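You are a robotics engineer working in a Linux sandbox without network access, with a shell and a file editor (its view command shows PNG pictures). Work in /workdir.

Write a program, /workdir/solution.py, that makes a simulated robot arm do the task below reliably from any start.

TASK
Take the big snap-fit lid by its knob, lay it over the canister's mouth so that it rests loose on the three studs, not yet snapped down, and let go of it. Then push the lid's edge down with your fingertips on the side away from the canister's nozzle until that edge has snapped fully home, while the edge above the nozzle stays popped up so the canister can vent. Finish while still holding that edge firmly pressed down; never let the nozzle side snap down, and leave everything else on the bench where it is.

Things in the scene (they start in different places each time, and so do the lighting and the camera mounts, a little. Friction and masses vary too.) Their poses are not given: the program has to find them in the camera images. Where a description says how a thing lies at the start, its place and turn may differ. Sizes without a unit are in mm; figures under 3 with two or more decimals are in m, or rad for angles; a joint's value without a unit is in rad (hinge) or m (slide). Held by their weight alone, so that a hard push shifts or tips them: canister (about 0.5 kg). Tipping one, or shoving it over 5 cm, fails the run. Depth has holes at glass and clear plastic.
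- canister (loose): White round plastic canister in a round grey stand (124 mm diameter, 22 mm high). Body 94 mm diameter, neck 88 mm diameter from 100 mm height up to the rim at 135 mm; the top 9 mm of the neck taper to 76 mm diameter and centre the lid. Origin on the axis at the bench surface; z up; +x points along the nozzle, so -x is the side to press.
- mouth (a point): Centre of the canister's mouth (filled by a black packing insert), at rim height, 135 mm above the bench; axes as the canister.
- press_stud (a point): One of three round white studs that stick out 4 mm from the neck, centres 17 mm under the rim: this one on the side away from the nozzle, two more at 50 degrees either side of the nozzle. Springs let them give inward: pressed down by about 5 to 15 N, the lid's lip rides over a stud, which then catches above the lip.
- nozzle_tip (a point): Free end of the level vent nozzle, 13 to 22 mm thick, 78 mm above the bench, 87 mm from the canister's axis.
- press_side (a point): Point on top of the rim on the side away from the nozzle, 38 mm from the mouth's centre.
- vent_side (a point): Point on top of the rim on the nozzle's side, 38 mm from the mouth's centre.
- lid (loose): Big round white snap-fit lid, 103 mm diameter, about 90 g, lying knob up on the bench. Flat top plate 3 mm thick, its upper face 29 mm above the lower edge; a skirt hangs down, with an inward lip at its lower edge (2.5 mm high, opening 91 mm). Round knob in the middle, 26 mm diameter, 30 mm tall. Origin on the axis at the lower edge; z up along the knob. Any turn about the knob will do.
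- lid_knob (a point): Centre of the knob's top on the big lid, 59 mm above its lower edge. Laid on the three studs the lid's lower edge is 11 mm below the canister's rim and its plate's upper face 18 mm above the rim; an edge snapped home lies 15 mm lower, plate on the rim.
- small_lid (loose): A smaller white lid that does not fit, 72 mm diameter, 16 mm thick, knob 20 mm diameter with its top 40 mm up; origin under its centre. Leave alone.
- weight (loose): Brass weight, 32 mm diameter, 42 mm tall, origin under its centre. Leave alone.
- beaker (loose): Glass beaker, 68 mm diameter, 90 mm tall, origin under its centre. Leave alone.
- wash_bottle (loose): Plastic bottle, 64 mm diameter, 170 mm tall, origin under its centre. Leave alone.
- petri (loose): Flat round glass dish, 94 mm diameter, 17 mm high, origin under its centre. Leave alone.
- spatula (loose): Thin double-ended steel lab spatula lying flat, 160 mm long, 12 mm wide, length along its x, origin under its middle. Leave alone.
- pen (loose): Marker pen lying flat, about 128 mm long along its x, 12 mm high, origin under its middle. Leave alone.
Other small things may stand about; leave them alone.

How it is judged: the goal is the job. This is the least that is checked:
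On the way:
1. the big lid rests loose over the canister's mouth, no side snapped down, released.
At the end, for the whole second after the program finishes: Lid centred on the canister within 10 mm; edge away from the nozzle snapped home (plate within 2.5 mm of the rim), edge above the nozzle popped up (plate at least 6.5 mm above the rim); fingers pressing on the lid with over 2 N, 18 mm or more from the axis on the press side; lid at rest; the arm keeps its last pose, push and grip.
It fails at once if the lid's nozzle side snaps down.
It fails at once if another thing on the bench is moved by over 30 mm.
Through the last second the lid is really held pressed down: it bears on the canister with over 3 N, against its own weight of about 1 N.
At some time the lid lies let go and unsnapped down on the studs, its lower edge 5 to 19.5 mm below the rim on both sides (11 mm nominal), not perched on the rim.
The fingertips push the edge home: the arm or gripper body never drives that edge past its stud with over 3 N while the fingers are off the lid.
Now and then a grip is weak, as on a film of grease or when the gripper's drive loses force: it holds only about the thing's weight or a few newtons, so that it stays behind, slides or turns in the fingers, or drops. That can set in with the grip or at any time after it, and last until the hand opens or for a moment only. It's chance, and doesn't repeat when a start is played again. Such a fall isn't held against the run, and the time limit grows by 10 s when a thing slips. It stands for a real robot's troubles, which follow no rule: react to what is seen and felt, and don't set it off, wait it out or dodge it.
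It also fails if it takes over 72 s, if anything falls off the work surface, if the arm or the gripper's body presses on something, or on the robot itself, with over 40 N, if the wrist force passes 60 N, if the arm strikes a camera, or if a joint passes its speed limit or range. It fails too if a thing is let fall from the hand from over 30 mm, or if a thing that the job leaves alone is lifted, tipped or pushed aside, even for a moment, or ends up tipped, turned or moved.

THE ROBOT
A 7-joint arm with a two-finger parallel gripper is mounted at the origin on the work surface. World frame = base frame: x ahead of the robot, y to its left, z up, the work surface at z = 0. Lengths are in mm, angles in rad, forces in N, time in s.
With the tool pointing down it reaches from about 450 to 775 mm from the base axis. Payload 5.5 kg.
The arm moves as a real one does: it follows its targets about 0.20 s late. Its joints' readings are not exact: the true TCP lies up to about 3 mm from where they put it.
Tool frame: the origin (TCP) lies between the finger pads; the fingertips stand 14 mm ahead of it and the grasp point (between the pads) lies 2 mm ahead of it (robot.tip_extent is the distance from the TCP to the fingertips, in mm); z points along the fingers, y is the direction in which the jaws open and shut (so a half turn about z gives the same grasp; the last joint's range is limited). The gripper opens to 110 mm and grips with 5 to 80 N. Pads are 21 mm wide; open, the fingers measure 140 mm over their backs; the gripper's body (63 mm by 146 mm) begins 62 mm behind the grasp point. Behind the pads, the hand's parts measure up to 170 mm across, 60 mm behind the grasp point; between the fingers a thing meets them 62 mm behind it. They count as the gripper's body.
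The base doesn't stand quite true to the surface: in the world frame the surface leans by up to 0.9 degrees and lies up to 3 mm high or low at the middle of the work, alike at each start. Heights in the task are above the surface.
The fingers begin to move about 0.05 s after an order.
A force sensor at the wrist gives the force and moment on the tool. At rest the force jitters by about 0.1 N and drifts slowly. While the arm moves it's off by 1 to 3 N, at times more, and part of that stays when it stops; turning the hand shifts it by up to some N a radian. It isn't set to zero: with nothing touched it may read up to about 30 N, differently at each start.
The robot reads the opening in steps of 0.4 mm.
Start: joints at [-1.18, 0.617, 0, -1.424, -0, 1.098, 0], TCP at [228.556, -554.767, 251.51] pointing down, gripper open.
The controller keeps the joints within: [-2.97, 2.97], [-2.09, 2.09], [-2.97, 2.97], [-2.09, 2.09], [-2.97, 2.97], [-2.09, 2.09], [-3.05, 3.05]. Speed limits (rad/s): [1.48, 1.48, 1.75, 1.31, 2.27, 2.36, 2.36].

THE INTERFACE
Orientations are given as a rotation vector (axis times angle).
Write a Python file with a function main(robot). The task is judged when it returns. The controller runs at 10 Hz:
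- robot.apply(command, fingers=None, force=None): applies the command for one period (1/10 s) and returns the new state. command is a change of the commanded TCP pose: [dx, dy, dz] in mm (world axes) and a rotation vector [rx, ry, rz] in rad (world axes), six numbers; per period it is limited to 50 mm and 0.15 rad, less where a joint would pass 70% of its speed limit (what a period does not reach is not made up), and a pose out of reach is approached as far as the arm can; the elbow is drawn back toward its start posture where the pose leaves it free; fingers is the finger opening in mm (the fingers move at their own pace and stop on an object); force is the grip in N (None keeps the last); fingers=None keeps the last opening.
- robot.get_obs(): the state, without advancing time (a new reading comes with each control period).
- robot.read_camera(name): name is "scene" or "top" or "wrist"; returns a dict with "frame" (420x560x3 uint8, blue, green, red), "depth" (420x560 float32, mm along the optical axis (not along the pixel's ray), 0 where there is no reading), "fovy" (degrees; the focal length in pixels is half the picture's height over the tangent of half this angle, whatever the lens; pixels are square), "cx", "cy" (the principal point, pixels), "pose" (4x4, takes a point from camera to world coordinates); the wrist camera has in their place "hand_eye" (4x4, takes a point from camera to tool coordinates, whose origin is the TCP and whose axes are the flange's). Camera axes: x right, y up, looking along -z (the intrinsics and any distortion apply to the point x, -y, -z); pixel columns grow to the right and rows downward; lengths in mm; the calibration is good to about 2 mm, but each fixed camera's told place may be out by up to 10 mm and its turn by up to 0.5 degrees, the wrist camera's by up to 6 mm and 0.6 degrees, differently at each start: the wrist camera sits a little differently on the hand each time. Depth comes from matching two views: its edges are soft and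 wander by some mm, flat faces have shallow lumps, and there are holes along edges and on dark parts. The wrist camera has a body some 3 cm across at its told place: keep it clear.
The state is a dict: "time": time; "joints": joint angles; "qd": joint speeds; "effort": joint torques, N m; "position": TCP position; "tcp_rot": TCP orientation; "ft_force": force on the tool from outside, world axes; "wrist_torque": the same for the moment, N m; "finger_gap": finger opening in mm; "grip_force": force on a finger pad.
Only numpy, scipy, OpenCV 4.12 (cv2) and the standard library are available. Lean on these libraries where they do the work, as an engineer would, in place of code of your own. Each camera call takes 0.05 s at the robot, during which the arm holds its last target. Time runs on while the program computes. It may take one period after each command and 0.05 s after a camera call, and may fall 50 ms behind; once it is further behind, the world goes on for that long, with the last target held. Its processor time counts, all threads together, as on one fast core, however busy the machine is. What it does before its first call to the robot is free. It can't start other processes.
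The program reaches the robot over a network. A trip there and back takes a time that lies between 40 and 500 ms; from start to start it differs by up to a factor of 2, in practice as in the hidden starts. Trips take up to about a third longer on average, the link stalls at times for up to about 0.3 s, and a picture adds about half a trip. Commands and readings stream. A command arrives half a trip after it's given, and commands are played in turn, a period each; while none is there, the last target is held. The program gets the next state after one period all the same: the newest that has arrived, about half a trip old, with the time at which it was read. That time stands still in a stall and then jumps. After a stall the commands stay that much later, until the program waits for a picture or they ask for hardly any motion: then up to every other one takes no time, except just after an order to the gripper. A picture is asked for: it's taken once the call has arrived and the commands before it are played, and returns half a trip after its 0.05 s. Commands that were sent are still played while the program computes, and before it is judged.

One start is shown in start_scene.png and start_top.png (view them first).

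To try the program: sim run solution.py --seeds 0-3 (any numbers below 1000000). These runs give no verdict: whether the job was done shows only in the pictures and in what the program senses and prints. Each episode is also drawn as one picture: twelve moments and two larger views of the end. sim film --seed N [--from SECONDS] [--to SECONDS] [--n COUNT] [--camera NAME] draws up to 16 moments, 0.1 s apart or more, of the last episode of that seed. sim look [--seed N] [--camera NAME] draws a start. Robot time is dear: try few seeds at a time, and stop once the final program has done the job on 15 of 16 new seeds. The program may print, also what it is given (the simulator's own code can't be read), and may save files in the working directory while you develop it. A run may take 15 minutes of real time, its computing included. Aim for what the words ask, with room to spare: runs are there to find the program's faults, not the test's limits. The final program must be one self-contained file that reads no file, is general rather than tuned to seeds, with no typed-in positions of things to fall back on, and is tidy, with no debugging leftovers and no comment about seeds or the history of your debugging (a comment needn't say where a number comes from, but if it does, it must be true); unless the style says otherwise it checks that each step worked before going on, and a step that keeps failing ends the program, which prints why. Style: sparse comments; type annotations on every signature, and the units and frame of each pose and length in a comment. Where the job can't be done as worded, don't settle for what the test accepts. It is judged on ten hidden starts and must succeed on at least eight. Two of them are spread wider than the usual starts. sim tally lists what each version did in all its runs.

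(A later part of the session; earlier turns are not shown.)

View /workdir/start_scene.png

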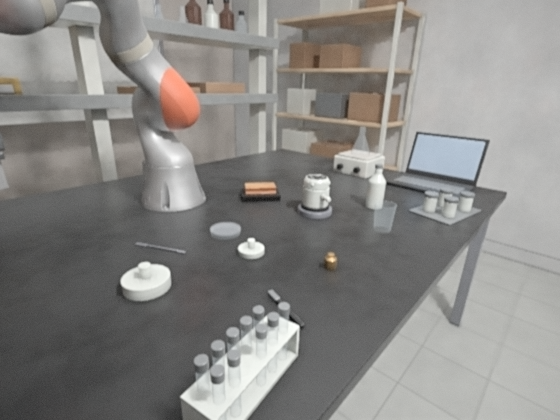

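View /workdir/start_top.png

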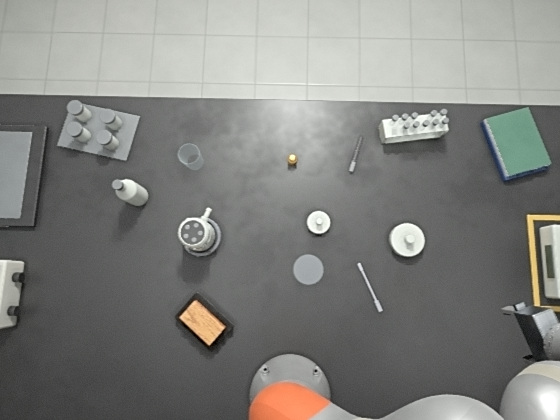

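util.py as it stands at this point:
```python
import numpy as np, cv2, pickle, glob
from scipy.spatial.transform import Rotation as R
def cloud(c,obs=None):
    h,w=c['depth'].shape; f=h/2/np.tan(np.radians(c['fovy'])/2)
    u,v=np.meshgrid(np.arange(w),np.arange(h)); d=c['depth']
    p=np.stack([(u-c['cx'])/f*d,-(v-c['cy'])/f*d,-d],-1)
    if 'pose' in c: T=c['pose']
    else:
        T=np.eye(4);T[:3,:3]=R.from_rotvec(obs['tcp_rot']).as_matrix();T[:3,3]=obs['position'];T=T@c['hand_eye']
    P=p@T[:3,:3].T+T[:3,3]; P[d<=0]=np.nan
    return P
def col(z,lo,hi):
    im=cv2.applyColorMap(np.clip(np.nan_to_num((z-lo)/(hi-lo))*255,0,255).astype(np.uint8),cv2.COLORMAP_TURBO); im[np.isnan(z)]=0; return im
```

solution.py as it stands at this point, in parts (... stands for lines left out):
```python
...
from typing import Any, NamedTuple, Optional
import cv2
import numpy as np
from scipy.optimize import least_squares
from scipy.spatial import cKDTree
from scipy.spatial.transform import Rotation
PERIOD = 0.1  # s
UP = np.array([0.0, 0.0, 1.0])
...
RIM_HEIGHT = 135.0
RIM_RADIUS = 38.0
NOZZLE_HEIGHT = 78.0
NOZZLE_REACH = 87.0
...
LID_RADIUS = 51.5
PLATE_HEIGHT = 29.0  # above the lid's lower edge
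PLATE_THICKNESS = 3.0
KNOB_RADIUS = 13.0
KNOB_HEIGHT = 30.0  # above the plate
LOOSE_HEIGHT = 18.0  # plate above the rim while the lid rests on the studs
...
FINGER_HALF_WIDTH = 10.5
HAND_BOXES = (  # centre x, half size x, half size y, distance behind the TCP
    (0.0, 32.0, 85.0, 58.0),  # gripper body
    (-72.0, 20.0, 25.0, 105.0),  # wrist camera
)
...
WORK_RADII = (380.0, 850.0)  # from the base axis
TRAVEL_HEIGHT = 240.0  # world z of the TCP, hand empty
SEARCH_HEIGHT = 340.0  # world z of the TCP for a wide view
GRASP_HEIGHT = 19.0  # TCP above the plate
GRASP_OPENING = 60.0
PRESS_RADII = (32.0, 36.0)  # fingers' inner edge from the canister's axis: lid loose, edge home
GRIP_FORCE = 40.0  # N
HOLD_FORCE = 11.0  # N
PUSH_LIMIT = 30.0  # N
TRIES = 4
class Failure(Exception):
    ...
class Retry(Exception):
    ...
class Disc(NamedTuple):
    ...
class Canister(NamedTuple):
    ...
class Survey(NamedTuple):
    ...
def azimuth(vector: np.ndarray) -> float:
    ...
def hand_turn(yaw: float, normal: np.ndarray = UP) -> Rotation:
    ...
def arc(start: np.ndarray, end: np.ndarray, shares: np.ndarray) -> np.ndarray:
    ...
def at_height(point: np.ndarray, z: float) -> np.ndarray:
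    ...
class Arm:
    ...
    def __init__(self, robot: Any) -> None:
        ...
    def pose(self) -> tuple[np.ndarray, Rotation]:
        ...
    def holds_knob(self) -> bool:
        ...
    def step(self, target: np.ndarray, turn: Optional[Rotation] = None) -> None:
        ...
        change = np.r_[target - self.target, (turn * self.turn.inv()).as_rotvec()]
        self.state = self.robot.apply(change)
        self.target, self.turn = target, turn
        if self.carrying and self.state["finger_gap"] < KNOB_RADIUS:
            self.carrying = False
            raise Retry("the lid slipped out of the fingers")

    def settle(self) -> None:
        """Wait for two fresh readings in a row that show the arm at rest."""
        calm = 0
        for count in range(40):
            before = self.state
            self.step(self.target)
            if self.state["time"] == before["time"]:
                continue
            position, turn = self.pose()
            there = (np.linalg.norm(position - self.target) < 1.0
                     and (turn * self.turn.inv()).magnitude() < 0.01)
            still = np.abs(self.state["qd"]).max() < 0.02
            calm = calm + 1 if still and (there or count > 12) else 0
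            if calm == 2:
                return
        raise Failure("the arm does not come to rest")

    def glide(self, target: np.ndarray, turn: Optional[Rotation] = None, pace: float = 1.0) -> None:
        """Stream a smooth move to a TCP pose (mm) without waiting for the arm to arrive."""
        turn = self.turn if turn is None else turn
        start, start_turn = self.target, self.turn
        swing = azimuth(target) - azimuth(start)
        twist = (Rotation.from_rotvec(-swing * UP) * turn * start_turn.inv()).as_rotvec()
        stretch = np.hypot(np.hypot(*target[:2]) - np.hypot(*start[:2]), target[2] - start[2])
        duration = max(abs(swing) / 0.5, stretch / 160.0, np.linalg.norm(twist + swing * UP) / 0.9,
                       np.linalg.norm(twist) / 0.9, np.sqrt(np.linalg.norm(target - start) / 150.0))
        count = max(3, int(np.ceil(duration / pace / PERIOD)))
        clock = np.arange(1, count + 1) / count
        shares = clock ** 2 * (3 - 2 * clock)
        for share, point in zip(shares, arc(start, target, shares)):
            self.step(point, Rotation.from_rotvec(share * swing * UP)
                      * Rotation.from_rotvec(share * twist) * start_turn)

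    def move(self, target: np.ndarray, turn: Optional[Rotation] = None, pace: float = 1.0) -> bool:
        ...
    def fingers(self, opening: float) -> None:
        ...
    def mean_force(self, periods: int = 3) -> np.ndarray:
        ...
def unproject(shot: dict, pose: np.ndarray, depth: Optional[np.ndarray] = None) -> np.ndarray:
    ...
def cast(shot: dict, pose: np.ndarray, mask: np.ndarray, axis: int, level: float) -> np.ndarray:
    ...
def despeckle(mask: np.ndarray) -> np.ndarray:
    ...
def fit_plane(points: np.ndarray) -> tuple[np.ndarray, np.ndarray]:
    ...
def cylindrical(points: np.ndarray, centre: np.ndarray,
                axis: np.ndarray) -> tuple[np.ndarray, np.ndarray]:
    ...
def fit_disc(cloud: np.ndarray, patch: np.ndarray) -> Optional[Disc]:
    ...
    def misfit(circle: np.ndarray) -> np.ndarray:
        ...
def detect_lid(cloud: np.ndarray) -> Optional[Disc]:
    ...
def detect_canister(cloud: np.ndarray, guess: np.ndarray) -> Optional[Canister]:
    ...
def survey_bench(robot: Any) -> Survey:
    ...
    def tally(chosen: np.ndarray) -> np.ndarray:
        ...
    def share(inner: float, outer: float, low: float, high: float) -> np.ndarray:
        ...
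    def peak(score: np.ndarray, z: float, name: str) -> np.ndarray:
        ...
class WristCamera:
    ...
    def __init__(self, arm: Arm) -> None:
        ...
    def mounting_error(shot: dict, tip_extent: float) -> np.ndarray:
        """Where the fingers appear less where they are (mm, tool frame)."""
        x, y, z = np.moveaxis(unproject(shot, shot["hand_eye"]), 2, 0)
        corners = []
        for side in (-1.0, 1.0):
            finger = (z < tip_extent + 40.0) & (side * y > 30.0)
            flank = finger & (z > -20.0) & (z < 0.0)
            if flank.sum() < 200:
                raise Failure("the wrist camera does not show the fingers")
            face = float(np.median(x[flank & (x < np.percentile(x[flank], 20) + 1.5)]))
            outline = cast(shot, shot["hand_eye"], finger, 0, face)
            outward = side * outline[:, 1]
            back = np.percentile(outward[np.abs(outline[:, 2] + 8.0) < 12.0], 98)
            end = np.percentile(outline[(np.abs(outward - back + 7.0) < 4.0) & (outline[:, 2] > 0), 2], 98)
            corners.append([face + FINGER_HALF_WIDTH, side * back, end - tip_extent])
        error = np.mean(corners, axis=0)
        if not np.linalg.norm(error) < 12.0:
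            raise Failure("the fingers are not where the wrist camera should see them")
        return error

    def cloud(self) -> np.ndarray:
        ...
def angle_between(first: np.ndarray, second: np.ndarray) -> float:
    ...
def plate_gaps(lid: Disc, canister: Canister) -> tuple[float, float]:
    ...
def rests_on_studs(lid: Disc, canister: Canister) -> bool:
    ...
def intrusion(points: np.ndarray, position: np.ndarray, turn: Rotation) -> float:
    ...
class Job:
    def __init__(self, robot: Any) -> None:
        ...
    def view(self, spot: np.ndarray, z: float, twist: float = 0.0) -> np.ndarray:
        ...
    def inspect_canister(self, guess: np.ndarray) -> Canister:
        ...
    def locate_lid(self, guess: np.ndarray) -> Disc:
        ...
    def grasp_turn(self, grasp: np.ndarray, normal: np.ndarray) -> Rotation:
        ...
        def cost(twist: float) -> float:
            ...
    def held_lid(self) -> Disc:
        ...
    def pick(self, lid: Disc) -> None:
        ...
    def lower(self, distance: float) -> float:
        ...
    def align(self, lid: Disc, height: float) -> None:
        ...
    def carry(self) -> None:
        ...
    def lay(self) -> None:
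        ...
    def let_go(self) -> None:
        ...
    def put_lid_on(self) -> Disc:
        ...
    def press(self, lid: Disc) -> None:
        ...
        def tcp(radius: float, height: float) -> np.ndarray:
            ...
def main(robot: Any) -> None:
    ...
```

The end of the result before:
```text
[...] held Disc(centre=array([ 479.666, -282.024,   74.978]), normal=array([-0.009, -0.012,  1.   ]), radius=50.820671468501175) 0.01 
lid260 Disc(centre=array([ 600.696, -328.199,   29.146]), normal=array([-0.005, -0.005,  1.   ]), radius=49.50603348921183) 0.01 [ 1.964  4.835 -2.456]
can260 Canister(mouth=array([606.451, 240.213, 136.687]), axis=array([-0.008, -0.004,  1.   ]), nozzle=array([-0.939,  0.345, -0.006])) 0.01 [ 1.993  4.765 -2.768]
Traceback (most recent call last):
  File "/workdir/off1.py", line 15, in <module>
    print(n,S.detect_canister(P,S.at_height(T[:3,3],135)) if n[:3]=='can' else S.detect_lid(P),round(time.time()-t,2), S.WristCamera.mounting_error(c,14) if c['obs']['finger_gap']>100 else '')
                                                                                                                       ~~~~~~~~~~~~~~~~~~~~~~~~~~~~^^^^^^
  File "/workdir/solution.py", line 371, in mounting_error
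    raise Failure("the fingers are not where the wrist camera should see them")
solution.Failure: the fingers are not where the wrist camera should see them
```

```bash
cd /workdir; cat > an2.py <<'E'
from util import *
import solution as S
t=[]
for f in sorted(glob.glob('data/start*')):
    d=pickle.load(open(f,'rb'));c=d['wrist'];e=S.WristCamera.mounting_error(c,14)
    q=cloud(c,d['obs']).reshape(-1,3);q=q[abs(q[:,2])<20];o,n=S.fit_plane(q);print(f,e,'table under tcp',o[2]+((o-d['obs']['position'])[:2]@n[:2]),n)
    H=c['hand_eye'].copy();H[:2,3]-=e[:2];fo=210/np.tan(np.radians(c['fovy'])/2)
    ims=[cv2.resize(a[270:420,20:160],None,fx=3,fy=3,interpolation=0) for a in (c['frame'],col(c['depth'],100,400))]
    for p in ([-10.5,55,14],[-10.5,69,14],[10.5,55,14],[-10.5,55,-14],[-10.5,55,-10]):
        x=(np.linalg.inv(H)@[*p,1]);u=c['cx']+fo*x[0]/-x[2];v=c['cy']-fo*x[1]/-x[2]
        for im in ims:cv2.circle(im,(int((u-20+.5)*3),int((v-270+.5)*3)),2,(0,0,255),-1)
    t.append(np.vstack(ims))
cv2.imwrite('data/m.png',np.hstack(t))
E
python3 an2.py
```

View /workdir/data/m.png

```text
data/start_17556.pkl [ 3.89926553e+00  3.27884213e-03 -1.87818481e+00] table under tcp -4.598544095037976 [-0.00187665 -0.00242913  0.99999529]
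data/start_206902.pkl [-0.63396406  0.58099473 -4.35798865] table under tcp -2.904122297329146 [-0.009586   -0.00910116  0.99991263]
data/start_232805.pkl [ 2.93325996 -1.13060111 -2.97047215] table under tcp -3.8738943078868493 [-0.01336763 -0.00964304  0.99986415]
data/start_59474.pkl [ 1.9599247   4.82179175 -2.83086672] table under tcp -3.9286807531599757 [-0.00757175 -0.0078545   0.99994049]
```

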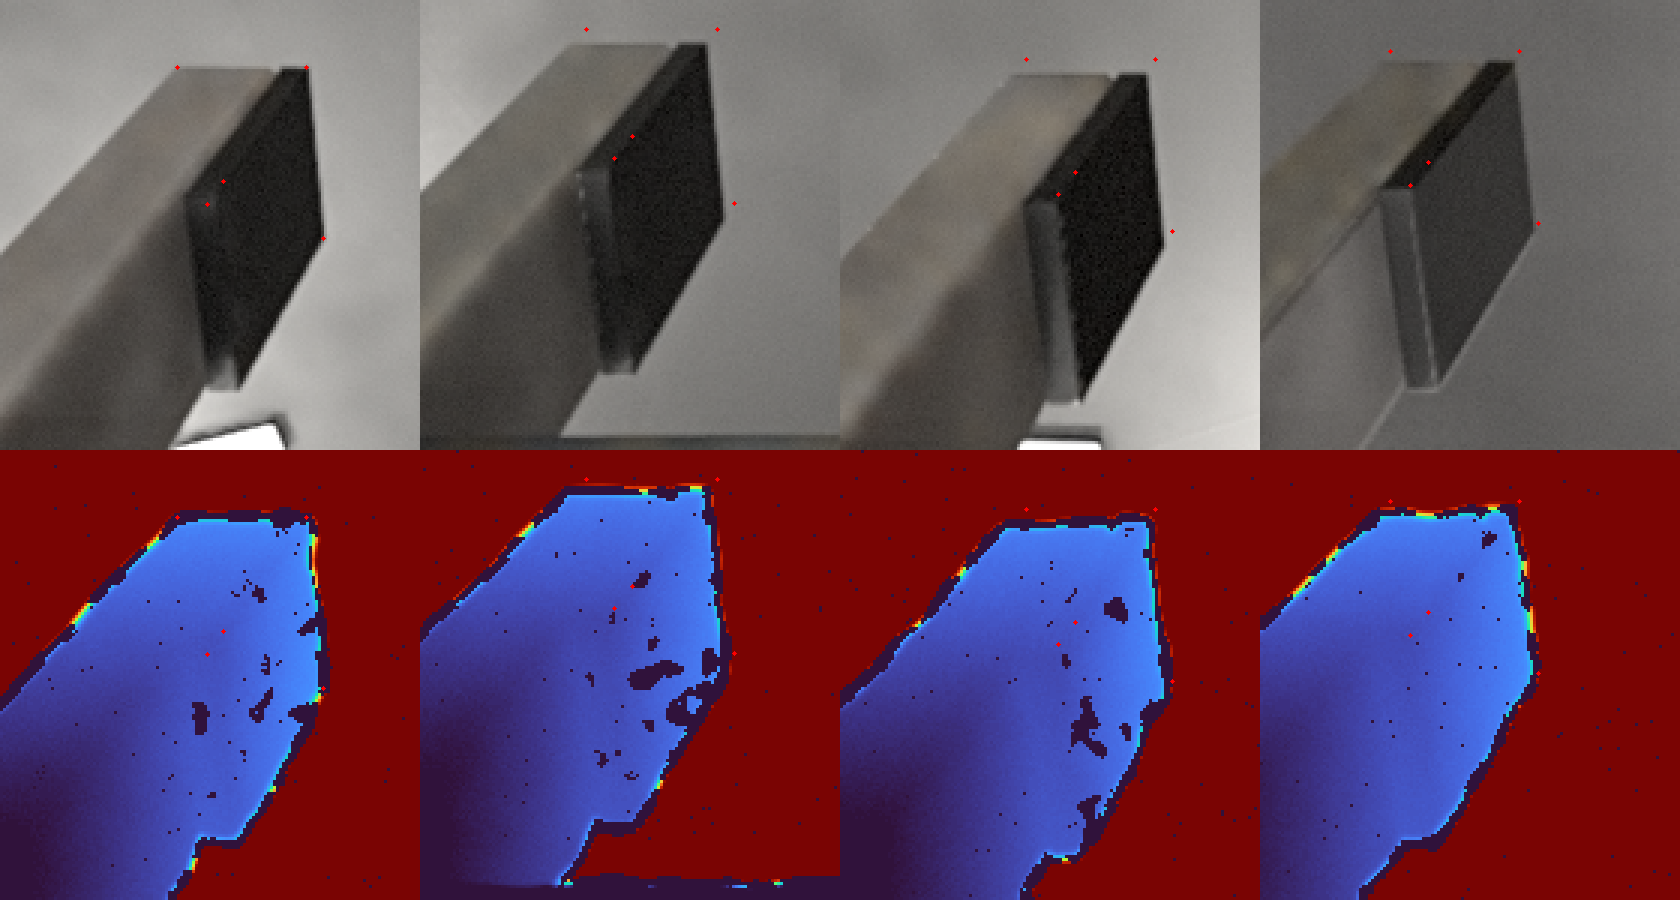

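```bash
cd /workdir; python3 - <<'E'
s=open('solution.py').read()
s=s.replace('''            outline = cast(shot, shot["hand_eye"], finger, 0, face)
''','''            whole = cv2.dilate(despeckle(finger), np.ones((5, 5), np.uint8)) > 0  # edges lack depth
            outline = cast(shot, shot["hand_eye"], whole, 0, face)
''')
open('solution.py','w').write(s)
E
cat > tail.py <<'E'

# ---- dev harness
import pickle as _pk, traceback as _tb
np.set_printoptions(precision=2,suppress=True,linewidth=200)
_main=main
class _Rec:
    def __init__(s,r):
        s.r=r;s.tip_extent=r.tip_extent;s.log=[];s.pics=[];s.o=r.get_obs();s.cmd=s.o['position'].copy();s.marks=[];s.id=int(abs(s.o['ft_force'][0])*1e5);s.hook=None
    def get_obs(s):return s.r.get_obs()
    def apply(s,c,**k):
        if s.hook: c,k=s.hook(s,c,k)
        s.o=s.r.apply(c,**k);s.cmd=s.cmd+c[:3];s.log.append(dict(s.o,cmd=s.cmd));return s.o
    def read_camera(s,n):
        c=s.r.read_camera(n);s.pics.append(dict(c,obs=s.o,name=n));return c
def _wrap(rec,name):
    f=getattr(Job,name)
    def g(self,*a,**k):
        rec.marks.append((name,round(rec.o['time'],1),len(rec.log)))
        r=f(self,*a,**k)
        if VERB and isinstance(r,Disc):
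            c=self.canister;print('  ',round(rec.o['time'],1),name,'lid-mouth',r.centre-c.mouth,'lid-tcp',r.centre-rec.o['position'],'tilt',round(angle_between(r.normal,c.axis),3),'r',round(r.radius,1))
        if VERB and isinstance(r,Canister):print('  ',round(rec.o['time'],1),r)
        return r
    setattr(Job,name,g)
VERB=1;HOOK=None
def main(robot):
    rec=_Rec(robot);rec.hook=HOOK
    for n in 'inspect_canister locate_lid pick held_lid carry lay lower let_go press'.split():_wrap(rec,n)
    try:_main(rec)
    except Exception:print(_tb.format_exc())
    print('id',rec.id,' '.join(f'{m[0]}@{m[1]}' for m in rec.marks))
    _pk.dump((rec.pics,rec.log,rec.marks),open('data/run_%d.pkl'%rec.id,'wb'))
E
cat > showlog.py <<'E'
import sys,pickle,numpy as np
np.set_printoptions(precision=2,suppress=True,linewidth=200)
p,log,marks=pickle.load(open(f'data/run_{sys.argv[1]}.pkl','rb'));a,b=map(float,sys.argv[2:4])
L=[o for o in log if a<=o['time']<=b];f0=L[0]['ft_force']
for o in L:print(round(o['time'],2),o['cmd'][2].round(2),o['position'],o['ft_force']-f0,round(o['finger_gap'],1),round(o['grip_force'],1))
E
cat solution.py tail.py > dev.py; sim run dev.py --seeds 0-1
```

```text
seed 0: ran (8.73 s, 0.06 s of it while the program computed)
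  peaks (forces smoothed over 0.04 s; joint_speed as a share of its limit): {'wrist_N': 1.28, 'joint_speed': 0.41}
  printed:
    Stopped: the arm does not come to rest.
    id 232805 inspect_canister@0.0
seed 1: ran (9.17 s, 0.07 s of it while the program computed)
  peaks (forces smoothed over 0.04 s; joint_speed as a share of its limit): {'wrist_N': 1.29, 'joint_speed': 0.44}
  printed:
    Stopped: the arm does not come to rest.
    id 59474 inspect_canister@0.0
seed 0 drawn, picture: /workdir/pics/film_8_0.png
seed 1 drawn, picture: /workdir/pics/film_8_1.png
2 run
```

```bash
cd /workdir; python3 -c "
import pickle,numpy as np
np.set_printoptions(precision=3,suppress=True,linewidth=200)
p,log,m=pickle.load(open('data/run_232805.pkl','rb'))
for o in log[28:50]:print(o['time'],o['position']-o['cmd'],o['qd'],o['joints'])"
```

```text
3.3583 [  4.09  -24.138  -0.265] [ 0.264 -0.011 -0.023 -0.006  0.016  0.002 -0.011] [-0.063  0.597  0.286 -1.461 -0.178  1.109  0.126]
3.475 [  1.933 -10.684  -0.115] [ 0.182 -0.009 -0.057 -0.003  0.037 -0.003 -0.026] [-0.037  0.596  0.282 -1.462 -0.175  1.109  0.124]
3.575 [ 0.835 -4.492 -0.055] [ 0.123 -0.01  -0.081 -0.001  0.047 -0.004 -0.036] [-0.021  0.595  0.275 -1.462 -0.171  1.108  0.121]
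3.675 [ 0.329 -1.766 -0.026] [ 0.09  -0.009 -0.09  -0.     0.057 -0.006 -0.039] [-0.011  0.594  0.266 -1.462 -0.165  1.108  0.117]
3.75 [ 0.154 -0.861 -0.024] [ 0.074 -0.011 -0.093 -0.     0.055 -0.006 -0.042] [-0.005  0.593  0.259 -1.462 -0.161  1.107  0.114]
3.8833 [ 0.035 -0.236 -0.016] [ 0.065 -0.008 -0.09  -0.001  0.055 -0.005 -0.04 ] [ 0.004  0.592  0.247 -1.462 -0.153  1.107  0.109]
3.975 [ 0.01  -0.097 -0.016] [ 0.062 -0.009 -0.089  0.002  0.057 -0.007 -0.042] [ 0.01   0.591  0.239 -1.462 -0.148  1.106  0.105]
4.0667 [-0.    -0.034 -0.014] [ 0.058 -0.009 -0.085 -0.     0.053 -0.006 -0.037] [ 0.015  0.59   0.231 -1.462 -0.143  1.106  0.102]
4.175 [-0.006 -0.008 -0.013] [ 0.056 -0.009 -0.083 -0.003  0.051 -0.009 -0.036] [ 0.022  0.59   0.222 -1.462 -0.137  1.105  0.098]
4.275 [-0.007  0.001 -0.012] [ 0.053 -0.005 -0.082  0.     0.049 -0.003 -0.034] [ 0.027  0.589  0.214 -1.462 -0.132  1.105  0.094]
4.375 [-0.008  0.005 -0.011] [ 0.048 -0.004 -0.076  0.     0.049 -0.003 -0.032] [ 0.032  0.588  0.206 -1.462 -0.127  1.104  0.091]
4.475 [-0.006  0.003 -0.008] [ 0.052 -0.006 -0.073  0.     0.045 -0.002 -0.033] [ 0.037  0.588  0.198 -1.462 -0.123  1.104  0.087]
4.575 [-0.007  0.005 -0.012] [ 0.046 -0.005 -0.07  -0.002  0.044 -0.002 -0.033] [ 0.042  0.587  0.191 -1.462 -0.118  1.104  0.084]
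4.6667 [-0.006 -0.    -0.01 ] [ 0.046 -0.006 -0.067  0.003  0.044  0.    -0.029] [ 0.047  0.587  0.185 -1.462 -0.114  1.103  0.081]
4.7833 [-0.005  0.003 -0.007] [ 0.045 -0.004 -0.067 -0.003  0.044 -0.004 -0.029] [ 0.052  0.586  0.177 -1.462 -0.109  1.103  0.078]
4.875 [-0.006  0.006 -0.009] [ 0.044 -0.003 -0.064  0.001  0.04  -0.003 -0.028] [ 0.056  0.586  0.171 -1.462 -0.105  1.103  0.075]
4.975 [-0.01   0.005 -0.011] [ 0.042 -0.005 -0.06   0.     0.039 -0.004 -0.029] [ 0.06   0.585  0.164 -1.462 -0.102  1.102  0.072]
5.0667 [-0.008  0.003 -0.012] [ 0.039 -0.002 -0.06   0.002  0.036 -0.003 -0.029] [ 0.064  0.585  0.159 -1.462 -0.098  1.102  0.07 ]
5.175 [-0.005  0.003 -0.007] [ 0.035 -0.002 -0.057  0.002  0.038 -0.001 -0.026] [ 0.068  0.585  0.153 -1.462 -0.094  1.102  0.067]
5.2833 [-0.003  0.003 -0.006] [ 0.037 -0.003 -0.057 -0.     0.034 -0.003 -0.022] [ 0.072  0.584  0.146 -1.462 -0.09   1.102  0.064]
5.375 [-0.006 -0.001 -0.008] [ 0.035 -0.004 -0.055 -0.001  0.033 -0.001 -0.023] [ 0.076  0.584  0.142 -1.462 -0.087  1.102  0.062]
5.4833 [-0.003  0.    -0.008] [ 0.032 -0.001 -0.049  0.002  0.029 -0.003 -0.023] [ 0.079  0.584  0.136 -1.462 -0.084  1.101  0.06 ]
```

```bash
cd /workdir; python3 - <<'E'
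s=open('solution.py').read()
a=s.index('    def settle(');b=s.index('    def glide(')
s=s[:a]+'''    def settle(self) -> None:
        """Wait until the TCP rests at its target, or has stopped short of it for a while."""
        calm = 0
        for _ in range(50):
            before = self.state
            self.step(self.target)
            elapsed = self.state["time"] - before["time"]
            if elapsed <= 0.0:
                continue
            position, turn = self.pose()
            calm = calm + 1 if np.linalg.norm(position - before["position"]) < 6.0 * elapsed else 0
            there = (np.linalg.norm(position - self.target) < 0.5
                     and (turn * self.turn.inv()).magnitude() < 0.004)
            if calm >= (1 if there else 10):
                return
        raise Failure("the arm does not come to rest")

'''+s[b:]
open('solution.py','w').write(s)
E
cat solution.py tail.py > dev.py; sim run dev.py --seeds 0-1
```

```text
seed 0: ran (35.12 s, 0.06 s of it while the program computed)
  peaks (forces smoothed over 0.04 s; joint_speed as a share of its limit): {'wrist_N': 18.91, 'joint_speed': 0.41}
  printed:
       4.2 Canister(mouth=array([564.29, 100.43, 134.66]), axis=array([-0.01, -0.01,  1.  ]), nozzle=array([-0.99, -0.16, -0.01]))
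       6.9 locate_lid lid-mouth [ -83.14 -384.29 -107.66] lid-tcp [  -4.85    8.14 -213.  ] tilt 0.002 r 50.1
       12.2 held_lid lid-mouth [ -82.54 -384.61  -89.18] lid-tcp [  0.82  -0.11 -18.49] tilt 0.003 r 51.0
       16.3 held_lid lid-mouth [ 0.95  0.43 57.11] lid-tcp [  0.98   0.43 -18.48] tilt 0.004 r 50.8
       17.9 held_lid lid-mouth [-0.28 -0.39 31.98] lid-tcp [  1.02   0.38 -18.46] tilt 0.001 r 50.8
       22.9 locate_lid lid-mouth [-0.71  0.02 17.85] lid-tcp [  0.59   0.79 -87.49] tilt 0.006 r 50.5
    PRESS 25.7833 [563.72 100.68 134.66] [0.99 0.16 0.01] [-1.99  2.19 -6.96]
    None None
    id 232805 inspect_canister@0.0 locate_lid@4.2 pick@6.9 held_lid@11.8 carry@12.2 lay@15.9 held_lid@15.9 held_lid@17.5 lower@17.9 let_go@20.3 locate_lid@21.3 press@22.9
seed 1: ran (36.5 s, 0.06 s of it while the program computed)
  peaks (forces smoothed over 0.04 s; joint_speed as a share of its limit): {'wrist_N': 17.93, 'joint_speed': 0.44}
  printed:
       4.7 Canister(mouth=array([610.23, 236.69, 135.76]), axis=array([-0.01, -0.  ,  1.  ]), nozzle=array([-0.94,  0.35, -0.01]))
       7.8 locate_lid lid-mouth [  -9.95 -570.1  -107.67] lid-tcp [   2.28   -9.41 -211.91] tilt 0.004 r 49.7
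       13.2 held_lid lid-mouth [  -8.97 -570.3   -89.52] lid-tcp [  1.11  -0.08 -18.8 ] tilt 0.005 r 50.5
       17.6 held_lid lid-mouth [ 0.98  0.76 55.36] lid-tcp [  1.     0.78 -18.8 ] tilt 0.003 r 50.4
       19.2 held_lid lid-mouth [-0.24 -0.08 31.97] lid-tcp [  1.03   0.77 -18.79] tilt 0.0 r 50.5
       24.1 locate_lid lid-mouth [-0.74 -0.36 17.73] lid-tcp [  0.54   0.49 -86.5 ] tilt 0.003 r 50.2
    PRESS 27.1833 [609.63 236.4  135.76] [ 0.94 -0.35  0.01] [ 1.75 -2.34 -1.71]
    None None
    id 59474 inspect_canister@0.0 locate_lid@4.7 pick@7.8 held_lid@12.8 carry@13.2 lay@17.2 held_lid@17.2 held_lid@18.8 lower@19.2 let_go@21.6 locate_lid@22.6 press@24.1
seed 0 drawn, picture: /workdir/pics/film_10_0.png
seed 1 drawn, picture: /workdir/pics/film_10_1.png
2 run
```

```bash
cd /workdir; python3 showlog.py 232805 19.2 20.8; echo;  python3 showlog.py 232805 25.7 36; echo; python3 showlog.py 59474 27.1 36; python3 -c "
from util import *
t=[]
for i in 232805,59474:
    p,l,m=pickle.load(open(f'data/run_{i}.pkl','rb'));c=p[-1];t.append(np.hstack([c['frame'],col(cloud(c,c['obs'])[...,2],120,190)]))
cv2.imwrite('data/m.png',np.vstack(t))"
```

View /workdir/pics/film_10_0.png

View /workdir/data/m.png

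```text
19.27 175.82 [562.99  99.66 178.66] [0. 0. 0.] 25.2 40.0
19.34 175.04 [562.99  99.67 178.08] [ 0.   -0.11 -0.26] 25.2 40.0
19.45 174.26 [562.99  99.66 177.24] [-0.05  0.05  0.06] 25.2 40.0
19.57 173.49 [562.99  99.67 176.34] [ 0.35 -0.09  0.18] 25.2 40.0
19.66 172.71 [562.99  99.67 175.62] [0.11 0.36 0.27] 25.2 40.0
19.77 171.93 [562.99  99.66 174.78] [ 0.24 -0.01  0.34] 25.2 40.0
19.84 171.16 [562.99  99.67 174.2 ] [ 0.07 -0.07  0.06] 25.2 40.0
19.97 171.16 [563.    99.66 173.23] [ 0.17 -0.18  0.38] 25.2 40.0
20.07 171.16 [562.99  99.66 172.39] [0.27 0.18 0.14] 25.2 40.0
20.16 171.16 [562.99  99.67 171.8 ] [ 0.21 -0.06  0.27] 25.2 40.0
20.27 171.16 [562.99  99.65 171.39] [ 0.12 -0.16  0.81] 25.2 40.0
20.35 171.16 [563.01  99.65 171.27] [ 0.03 -0.24  1.3 ] 25.2 40.0
20.45 171.16 [563.02  99.65 171.2 ] [ 0.04 -0.28  1.65] 25.2 40.0
20.57 171.16 [563.02  99.67 171.17] [ 0.19 -0.09  1.13] 42.3 0.0
20.66 171.16 [563.03  99.67 171.16] [ 0.19 -0.03  1.14] 57.3 0.0
20.77 174.12 [563.02  99.67 171.16] [ 0.2  -0.02  1.27] 59.9 0.0

25.78 170.08 [605.39 106.99 170.11] [0. 0. 0.] 0.4 0.0
25.78 170.08 [605.39 106.99 170.11] [0. 0. 0.] 0.4 0.0
26.01 170.08 [605.39 106.99 170.08] [-0.08 -0.17 -0.02] 0.4 0.0
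26.1 169.57 [605.39 106.99 170.09] [-0.13 -0.13  0.1 ] 0.4 0.0
26.21 169.05 [605.39 106.99 170.08] [-0.11 -0.17  0.06] 0.4 0.0
26.3 168.54 [605.44 107.   169.95] [-0.06 -0.06 -0.16] 0.4 0.0
26.41 168.02 [605.53 107.01 169.59] [-0.16 -0.26 -0.1 ] 0.4 0.0
26.48 167.5 [605.6  107.03 169.31] [-0.26 -0.33 -0.07] 0.4 0.0
26.59 166.99 [605.76 107.06 168.76] [-0.4  -0.3  -0.03] 0.4 0.0
26.69 166.47 [605.89 107.09 168.26] [-0.3  -0.07 -0.21] 0.4 0.0
26.81 165.96 [606.05 107.12 167.66] [-0.29 -0.38 -0.29] 0.4 0.0
26.92 165.44 [606.2  107.15 167.1 ] [-0.2  -0.3   0.15] 0.4 0.2
26.92 164.93 [606.2  107.15 167.1 ] [-0.2  -0.3   0.15] 0.4 0.2
26.92 164.41 [606.2  107.15 167.1 ] [-0.2  -0.3   0.15] 0.4 0.2
27.2 163.89 [606.75 107.22 166.  ] [ 0.91 -0.41  3.75] 0.4 2.0
27.32 163.38 [606.86 107.24 165.73] [ 1.4 -0.2  3.7] 0.4 2.0
27.41 162.86 [606.97 107.26 165.43] [ 1.56 -0.33  4.18] 0.4 2.3
27.48 162.35 [607.07 107.28 165.16] [ 1.65 -0.03  4.38] 0.4 2.3
27.62 161.83 [607.3  107.33 164.5 ] [2.35 0.15 3.97] 0.4 2.1
27.71 161.32 [607.45 107.36 164.04] [2.24 0.09 3.92] 0.4 2.0
27.77 160.8 [607.51 107.38 163.69] [ 2.04 -0.01  3.53] 0.4 2.0
27.9 160.28 [607.66 107.41 163.01] [ 2.12 -0.02  2.78] 0.4 1.5
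28.0 159.77 [607.77 107.44 162.47] [1.71 0.06 2.61] 0.4 1.5
28.11 159.25 [607.9  107.47 161.89] [1.69 0.08 1.7 ] 0.4 1.1
28.21 158.74 [607.99 107.51 161.33] [1.21 0.45 1.13] 0.4 0.8
28.29 158.22 [608.08 107.53 160.88] [0.98 0.3  0.99] 0.4 0.6
28.42 157.7 [608.2  107.56 160.21] [0.39 0.1  0.74] 0.4 0.4
28.42 157.19 [608.2  107.56 160.21] [0.39 0.1  0.74] 0.4 0.4
28.42 156.67 [608.2  107.56 160.21] [0.39 0.1  0.74] 0.4 0.4
28.71 156.16 [608.51 107.62 158.64] [ 0.07  0.15 -0.27] 0.4 0.0
28.79 155.64 [608.61 107.64 158.22] [-0.01  0.07 -0.2 ] 0.4 0.0
28.89 155.13 [608.73 107.66 157.8 ] [-0.06  0.   -0.19] 0.4 0.0
29.0 155.01 [608.87 107.69 157.31] [ 0.12 -0.04  0.03] 0.4 0.0
29.12 154.89 [609.03 107.72 156.73] [ 0.08 -0.09 -0.17] 0.4 0.0
29.2 154.77 [609.14 107.75 156.31] [-0.13 -0.34 -0.12] 0.4 0.0
29.31 154.65 [609.3  107.78 155.75] [-0.26 -0.15 -0.15] 0.4 0.0
29.39 154.53 [609.37 107.79 155.36] [-0.24 -0.05 -0.4 ] 0.4 0.0
29.52 154.41 [609.44 107.81 154.94] [-0.22  0.1  -0.3 ] 0.4 0.0
29.61 154.29 [609.45 107.81 154.74] [-0.18  0.05 -0.46] 0.4 0.0
29.72 154.17 [609.46 107.82 154.57] [-0.15 -0.11 -0.41] 0.4 0.0
29.82 154.05 [609.46 107.83 154.43] [-0.17  0.19 -0.32] 0.4 0.0
29.88 153.93 [609.47 107.83 154.36] [-0.11  0.16 -0.41] 0.4 0.0
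29.99 153.81 [609.47 107.82 154.22] [-0.13  0.16 -0.42] 0.4 0.0
30.09 153.69 [609.47 107.83 154.1 ] [-0.08 -0.11 -0.3 ] 0.4 0.0
30.15 153.57 [609.47 107.82 154.03] [-0.2 -0.1 -0.2] 0.4 0.0
30.15 153.45 [609.47 107.82 154.03] [-0.2 -0.1 -0.2] 0.4 0.0
30.38 153.33 [609.47 107.83 153.77] [ 0.03  0.03 -0.35] 0.4 0.0
30.48 153.21 [609.48 107.83 153.7 ] [ 0.01 -0.02 -0.24] 0.4 0.0
30.59 153.09 [609.47 107.84 153.57] [ 0.08  0.01 -0.27] 0.4 0.0
30.68 152.97 [609.48 107.83 153.47] [-0.03 -0.07 -0.24] 0.4 0.0
30.82 152.85 [609.48 107.84 153.29] [-0.05 -0.09 -0.11] 0.4 0.0
30.91 152.73 [609.48 107.83 153.18] [-0.12 -0.09 -0.03] 0.4 0.0
30.99 152.61 [609.48 107.84 153.08] [-0.04 -0.07 -0.01] 0.4 0.0
31.11 152.49 [609.48 107.84 152.95] [-0.13 -0.15  0.17] 0.4 0.1
31.2 152.37 [609.49 107.84 152.85] [-0.07 -0.06  0.7 ] 0.4 0.4
31.31 152.25 [609.5  107.84 152.74] [-0.06 -0.09  1.35] 0.4 0.7
31.41 152.13 [609.52 107.85 152.65] [-0.25 -0.17  2.32] 0.4 1.1
31.51 152.01 [609.54 107.84 152.57] [-0.35 -0.18  3.22] 0.4 1.6
31.61 151.89 [609.56 107.85 152.48] [-0.46 -0.25  4.29] 0.4 2.1
31.7 151.77 [609.58 107.85 152.41] [-0.42 -0.33  5.28] 0.4 2.6
31.81 151.65 [609.61 107.85 152.33] [-0.8  -0.37  6.88] 0.4 3.3
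31.82 151.53 [609.61 107.86 152.32] [-0.4  -0.39  6.82] 0.4 3.3
32.01 151.41 [609.69 107.87 152.19] [-0.78 -0.44  9.36] 0.4 4.5
32.12 151.29 [609.73 107.87 152.13] [-0.79 -0.45 10.65] 0.4 5.1
32.21 151.17 [609.77 107.89 152.06] [-0.79 -0.58 12.31] 0.4 5.9
32.3 151.05 [609.81 107.89 151.99] [-0.67 -0.62 13.73] 0.4 6.6
32.42 151.05 [609.86 107.9  151.91] [-0.81 -0.51 15.41] 0.4 7.4
32.51 151.05 [609.88 107.9  151.85] [-1.24 -0.57 16.91] 0.4 8.2
32.6 151.05 [609.94 107.91 151.81] [-0.85 -0.65 17.87] 0.4 8.6
32.72 151.05 [609.94 107.92 151.79] [-1.03 -0.7  18.44] 0.4 8.9
32.77 151.05 [609.95 107.91 151.78] [-1.   -0.7  18.69] 0.4 8.9
32.88 151.05 [609.95 107.92 151.78] [-1.02 -0.74 18.77] 0.4 9.0
33.01 151.05 [609.95 107.91 151.77] [-1.23 -0.75 18.76] 0.4 9.0
33.11 151.05 [609.95 107.92 151.77] [-1.2  -0.73 18.87] 0.4 9.0
33.21 151.05 [609.95 107.91 151.77] [-1.09 -0.63 18.82] 0.4 9.0
33.3 151.05 [609.95 107.91 151.78] [-1.12 -0.72 18.71] 0.4 9.0
33.67 151.05 [609.95 107.91 151.77] [-1.06 -0.79 18.87] 0.4 9.0

27.18 171.0 [649.25 221.59 171.01] [0. 0. 0.] 0.4 0.0
27.27 171.0 [649.25 221.59 171.  ] [0.12 0.07 0.07] 0.4 0.0
27.37 170.48 [649.25 221.59 171.  ] [0.04 0.01 0.02] 0.4 0.0
27.48 169.97 [649.25 221.59 171.  ] [0.06 0.11 0.13] 0.4 0.0
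27.58 169.45 [649.25 221.58 171.  ] [-0.01  0.05  0.11] 0.4 0.0
27.68 168.93 [649.29 221.58 170.86] [ 0.16 -0.09  0.16] 0.4 0.0
27.77 168.42 [649.38 221.55 170.53] [-0.06  0.07  0.22] 0.4 0.0
27.88 167.9 [649.5  221.5  170.04] [0.17 0.17 0.06] 0.4 0.0
27.95 167.38 [649.58 221.47 169.71] [-0.01  0.12 -0.07] 0.4 0.0
28.06 166.87 [649.72 221.43 169.17] [0.11 0.22 0.03] 0.4 0.0
28.18 166.35 [649.88 221.37 168.53] [ 0.14  0.18 -0.01] 0.4 0.0
28.28 165.83 [650.02 221.32 168.02] [ 0.29 -0.03  0.01] 0.4 0.0
28.35 165.32 [650.12 221.29 167.69] [ 0.56 -0.05  0.89] 0.4 0.5
28.48 164.8 [650.38 221.23 167.15] [ 1.12 -0.47  3.36] 0.4 1.6
28.58 164.29 [650.61 221.18 166.7 ] [ 1.24 -0.58  4.48] 0.4 2.3
28.67 163.77 [650.76 221.14 166.3 ] [ 1.54 -0.64  4.26] 0.4 2.1
28.74 163.25 [650.89 221.09 165.92] [ 1.88 -0.55  4.37] 0.4 2.3
28.88 162.74 [651.13 221.01 165.21] [ 2.67 -0.87  4.42] 0.4 2.3
28.98 162.22 [651.27 220.95 164.69] [ 2.44 -0.63  3.91] 0.4 2.1
29.07 161.7 [651.37 220.91 164.18] [ 2.5  -0.59  3.42] 0.4 1.7
29.17 161.19 [651.47 220.87 163.69] [ 2.42 -0.28  2.9 ] 0.4 1.5
29.27 160.67 [651.58 220.82 163.14] [ 2.08 -0.48  2.47] 0.4 1.4
29.37 160.15 [651.69 220.78 162.6 ] [ 1.94 -0.28  1.99] 0.4 1.1
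29.48 159.64 [651.82 220.72 161.96] [ 1.59 -0.36  1.4 ] 0.4 0.7
29.57 159.12 [651.89 220.7  161.5 ] [ 1.55 -0.26  1.21] 0.4 0.7
29.68 158.6 [651.98 220.66 160.91] [ 1.15 -0.09  0.69] 0.4 0.4
29.78 158.09 [652.08 220.62 160.32] [ 0.23 -0.03  0.36] 0.4 0.2
29.88 157.57 [652.16 220.58 159.75] [ 0.04  0.17 -0.1 ] 0.4 0.0
29.98 157.06 [652.29 220.55 159.24] [ 0.1   0.15 -0.14] 0.4 0.0
30.07 156.54 [652.41 220.5  158.76] [0.05 0.03 0.22] 0.4 0.0
30.18 156.02 [652.55 220.45 158.21] [-0.27  0.28 -0.08] 0.4 0.0
30.27 155.9 [652.66 220.41 157.77] [ 0.09  0.29 -0.02] 0.4 0.0
30.37 155.78 [652.8  220.37 157.26] [0.14 0.31 0.01] 0.4 0.0
30.48 155.66 [652.95 220.31 156.66] [ 0.22  0.5  -0.09] 0.4 0.0
30.57 155.54 [653.03 220.28 156.28] [ 0.31  0.38 -0.13] 0.4 0.0
30.68 155.42 [653.08 220.27 156.01] [ 0.16  0.56 -0.04] 0.4 0.0
30.77 155.3 [653.1  220.26 155.86] [-0.1   0.48 -0.04] 0.4 0.0
30.87 155.18 [653.11 220.26 155.73] [ 0.06  0.29 -0.  ] 0.4 0.0
30.98 155.06 [653.12 220.26 155.58] [ 0.23  0.36 -0.07] 0.4 0.0
31.07 154.94 [653.11 220.26 155.4 ] [ 0.21  0.37 -0.14] 0.4 0.0
31.18 154.82 [653.12 220.26 155.25] [ 0.08  0.45 -0.05] 0.4 0.0
31.27 154.7 [653.12 220.26 155.12] [0.13 0.11 0.1 ] 0.4 0.0
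31.38 154.58 [653.12 220.26 154.99] [0.07 0.11 0.  ] 0.4 0.0
31.44 154.46 [653.12 220.26 154.92] [0.06 0.19 0.07] 0.4 0.0
31.58 154.34 [653.12 220.26 154.77] [-0.02  0.16 -0.03] 0.4 0.0
31.67 154.22 [653.12 220.26 154.67] [-0.07  0.16 -0.12] 0.4 0.0
31.77 154.1 [653.12 220.26 154.55] [ 0.    0.11 -0.05] 0.4 0.0
31.88 153.98 [653.12 220.26 154.41] [-0.22  0.16 -0.  ] 0.4 0.0
31.98 153.86 [653.12 220.27 154.29] [-0.05  0.32 -0.05] 0.4 0.0
32.08 153.74 [653.13 220.26 154.18] [-0.18  0.31 -0.05] 0.4 0.0
32.18 153.62 [653.13 220.26 154.05] [-0.13  0.27 -0.02] 0.4 0.0
32.28 153.5 [653.13 220.27 153.94] [-0.12  0.19 -0.05] 0.4 0.0
32.38 153.38 [653.13 220.27 153.83] [-0.08  0.37 -0.01] 0.4 0.0
32.48 153.26 [653.13 220.27 153.7 ] [-0.26  0.26  0.21] 0.4 0.1
32.58 153.14 [653.13 220.27 153.6 ] [-0.41  0.23  0.83] 0.4 0.3
32.67 153.02 [653.15 220.27 153.52] [-0.5   0.12  1.42] 0.4 0.7
32.77 152.9 [653.16 220.27 153.43] [-0.69  0.18  2.32] 0.4 1.1
32.88 152.78 [653.18 220.28 153.34] [-0.66  0.    3.41] 0.4 1.6
32.98 152.66 [653.2  220.28 153.28] [-0.9  -0.1   4.49] 0.4 2.0
33.08 152.54 [653.22 220.29 153.21] [-1.09 -0.24  5.52] 0.4 2.6
33.18 152.42 [653.25 220.29 153.13] [-0.98 -0.47  6.81] 0.4 3.2
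33.25 152.3 [653.26 220.29 153.09] [-1.34 -0.53  7.76] 0.4 3.6
33.38 152.18 [653.29 220.29 153.01] [-1.69 -0.79  9.28] 0.4 4.4
33.47 152.06 [653.33 220.29 152.95] [-1.56 -0.85 10.46] 0.4 4.9
33.58 151.94 [653.37 220.28 152.89] [-1.59 -1.07 11.83] 0.4 5.6
33.68 151.82 [653.39 220.27 152.82] [-1.91 -1.53 13.51] 0.4 6.4
33.77 151.82 [653.45 220.26 152.78] [-1.46 -1.57 14.26] 0.4 6.8
33.84 151.82 [653.46 220.26 152.74] [-1.94 -1.69 15.5 ] 0.4 7.4
33.98 151.82 [653.52 220.27 152.67] [-1.57 -2.   16.69] 0.4 8.1
34.08 151.82 [653.52 220.27 152.65] [-1.89 -1.99 17.36] 0.4 8.3
34.17 151.82 [653.53 220.27 152.64] [-1.9  -2.08 17.6 ] 0.4 8.4
34.27 151.82 [653.53 220.28 152.64] [-1.94 -1.97 17.82] 0.4 8.5
34.38 151.82 [653.53 220.28 152.63] [-1.94 -2.1  17.93] 0.4 8.5
34.48 151.82 [653.53 220.27 152.64] [-1.93 -2.11 17.86] 0.4 8.5
34.58 151.82 [653.53 220.28 152.63] [-1.95 -2.04 17.91] 0.4 8.5
34.67 151.82 [653.53 220.27 152.64] [-2.03 -2.04 17.79] 0.4 8.5
35.05 151.82 [653.53 220.27 152.63] [-2.02 -2.11 17.8 ] 0.4 8.5
```

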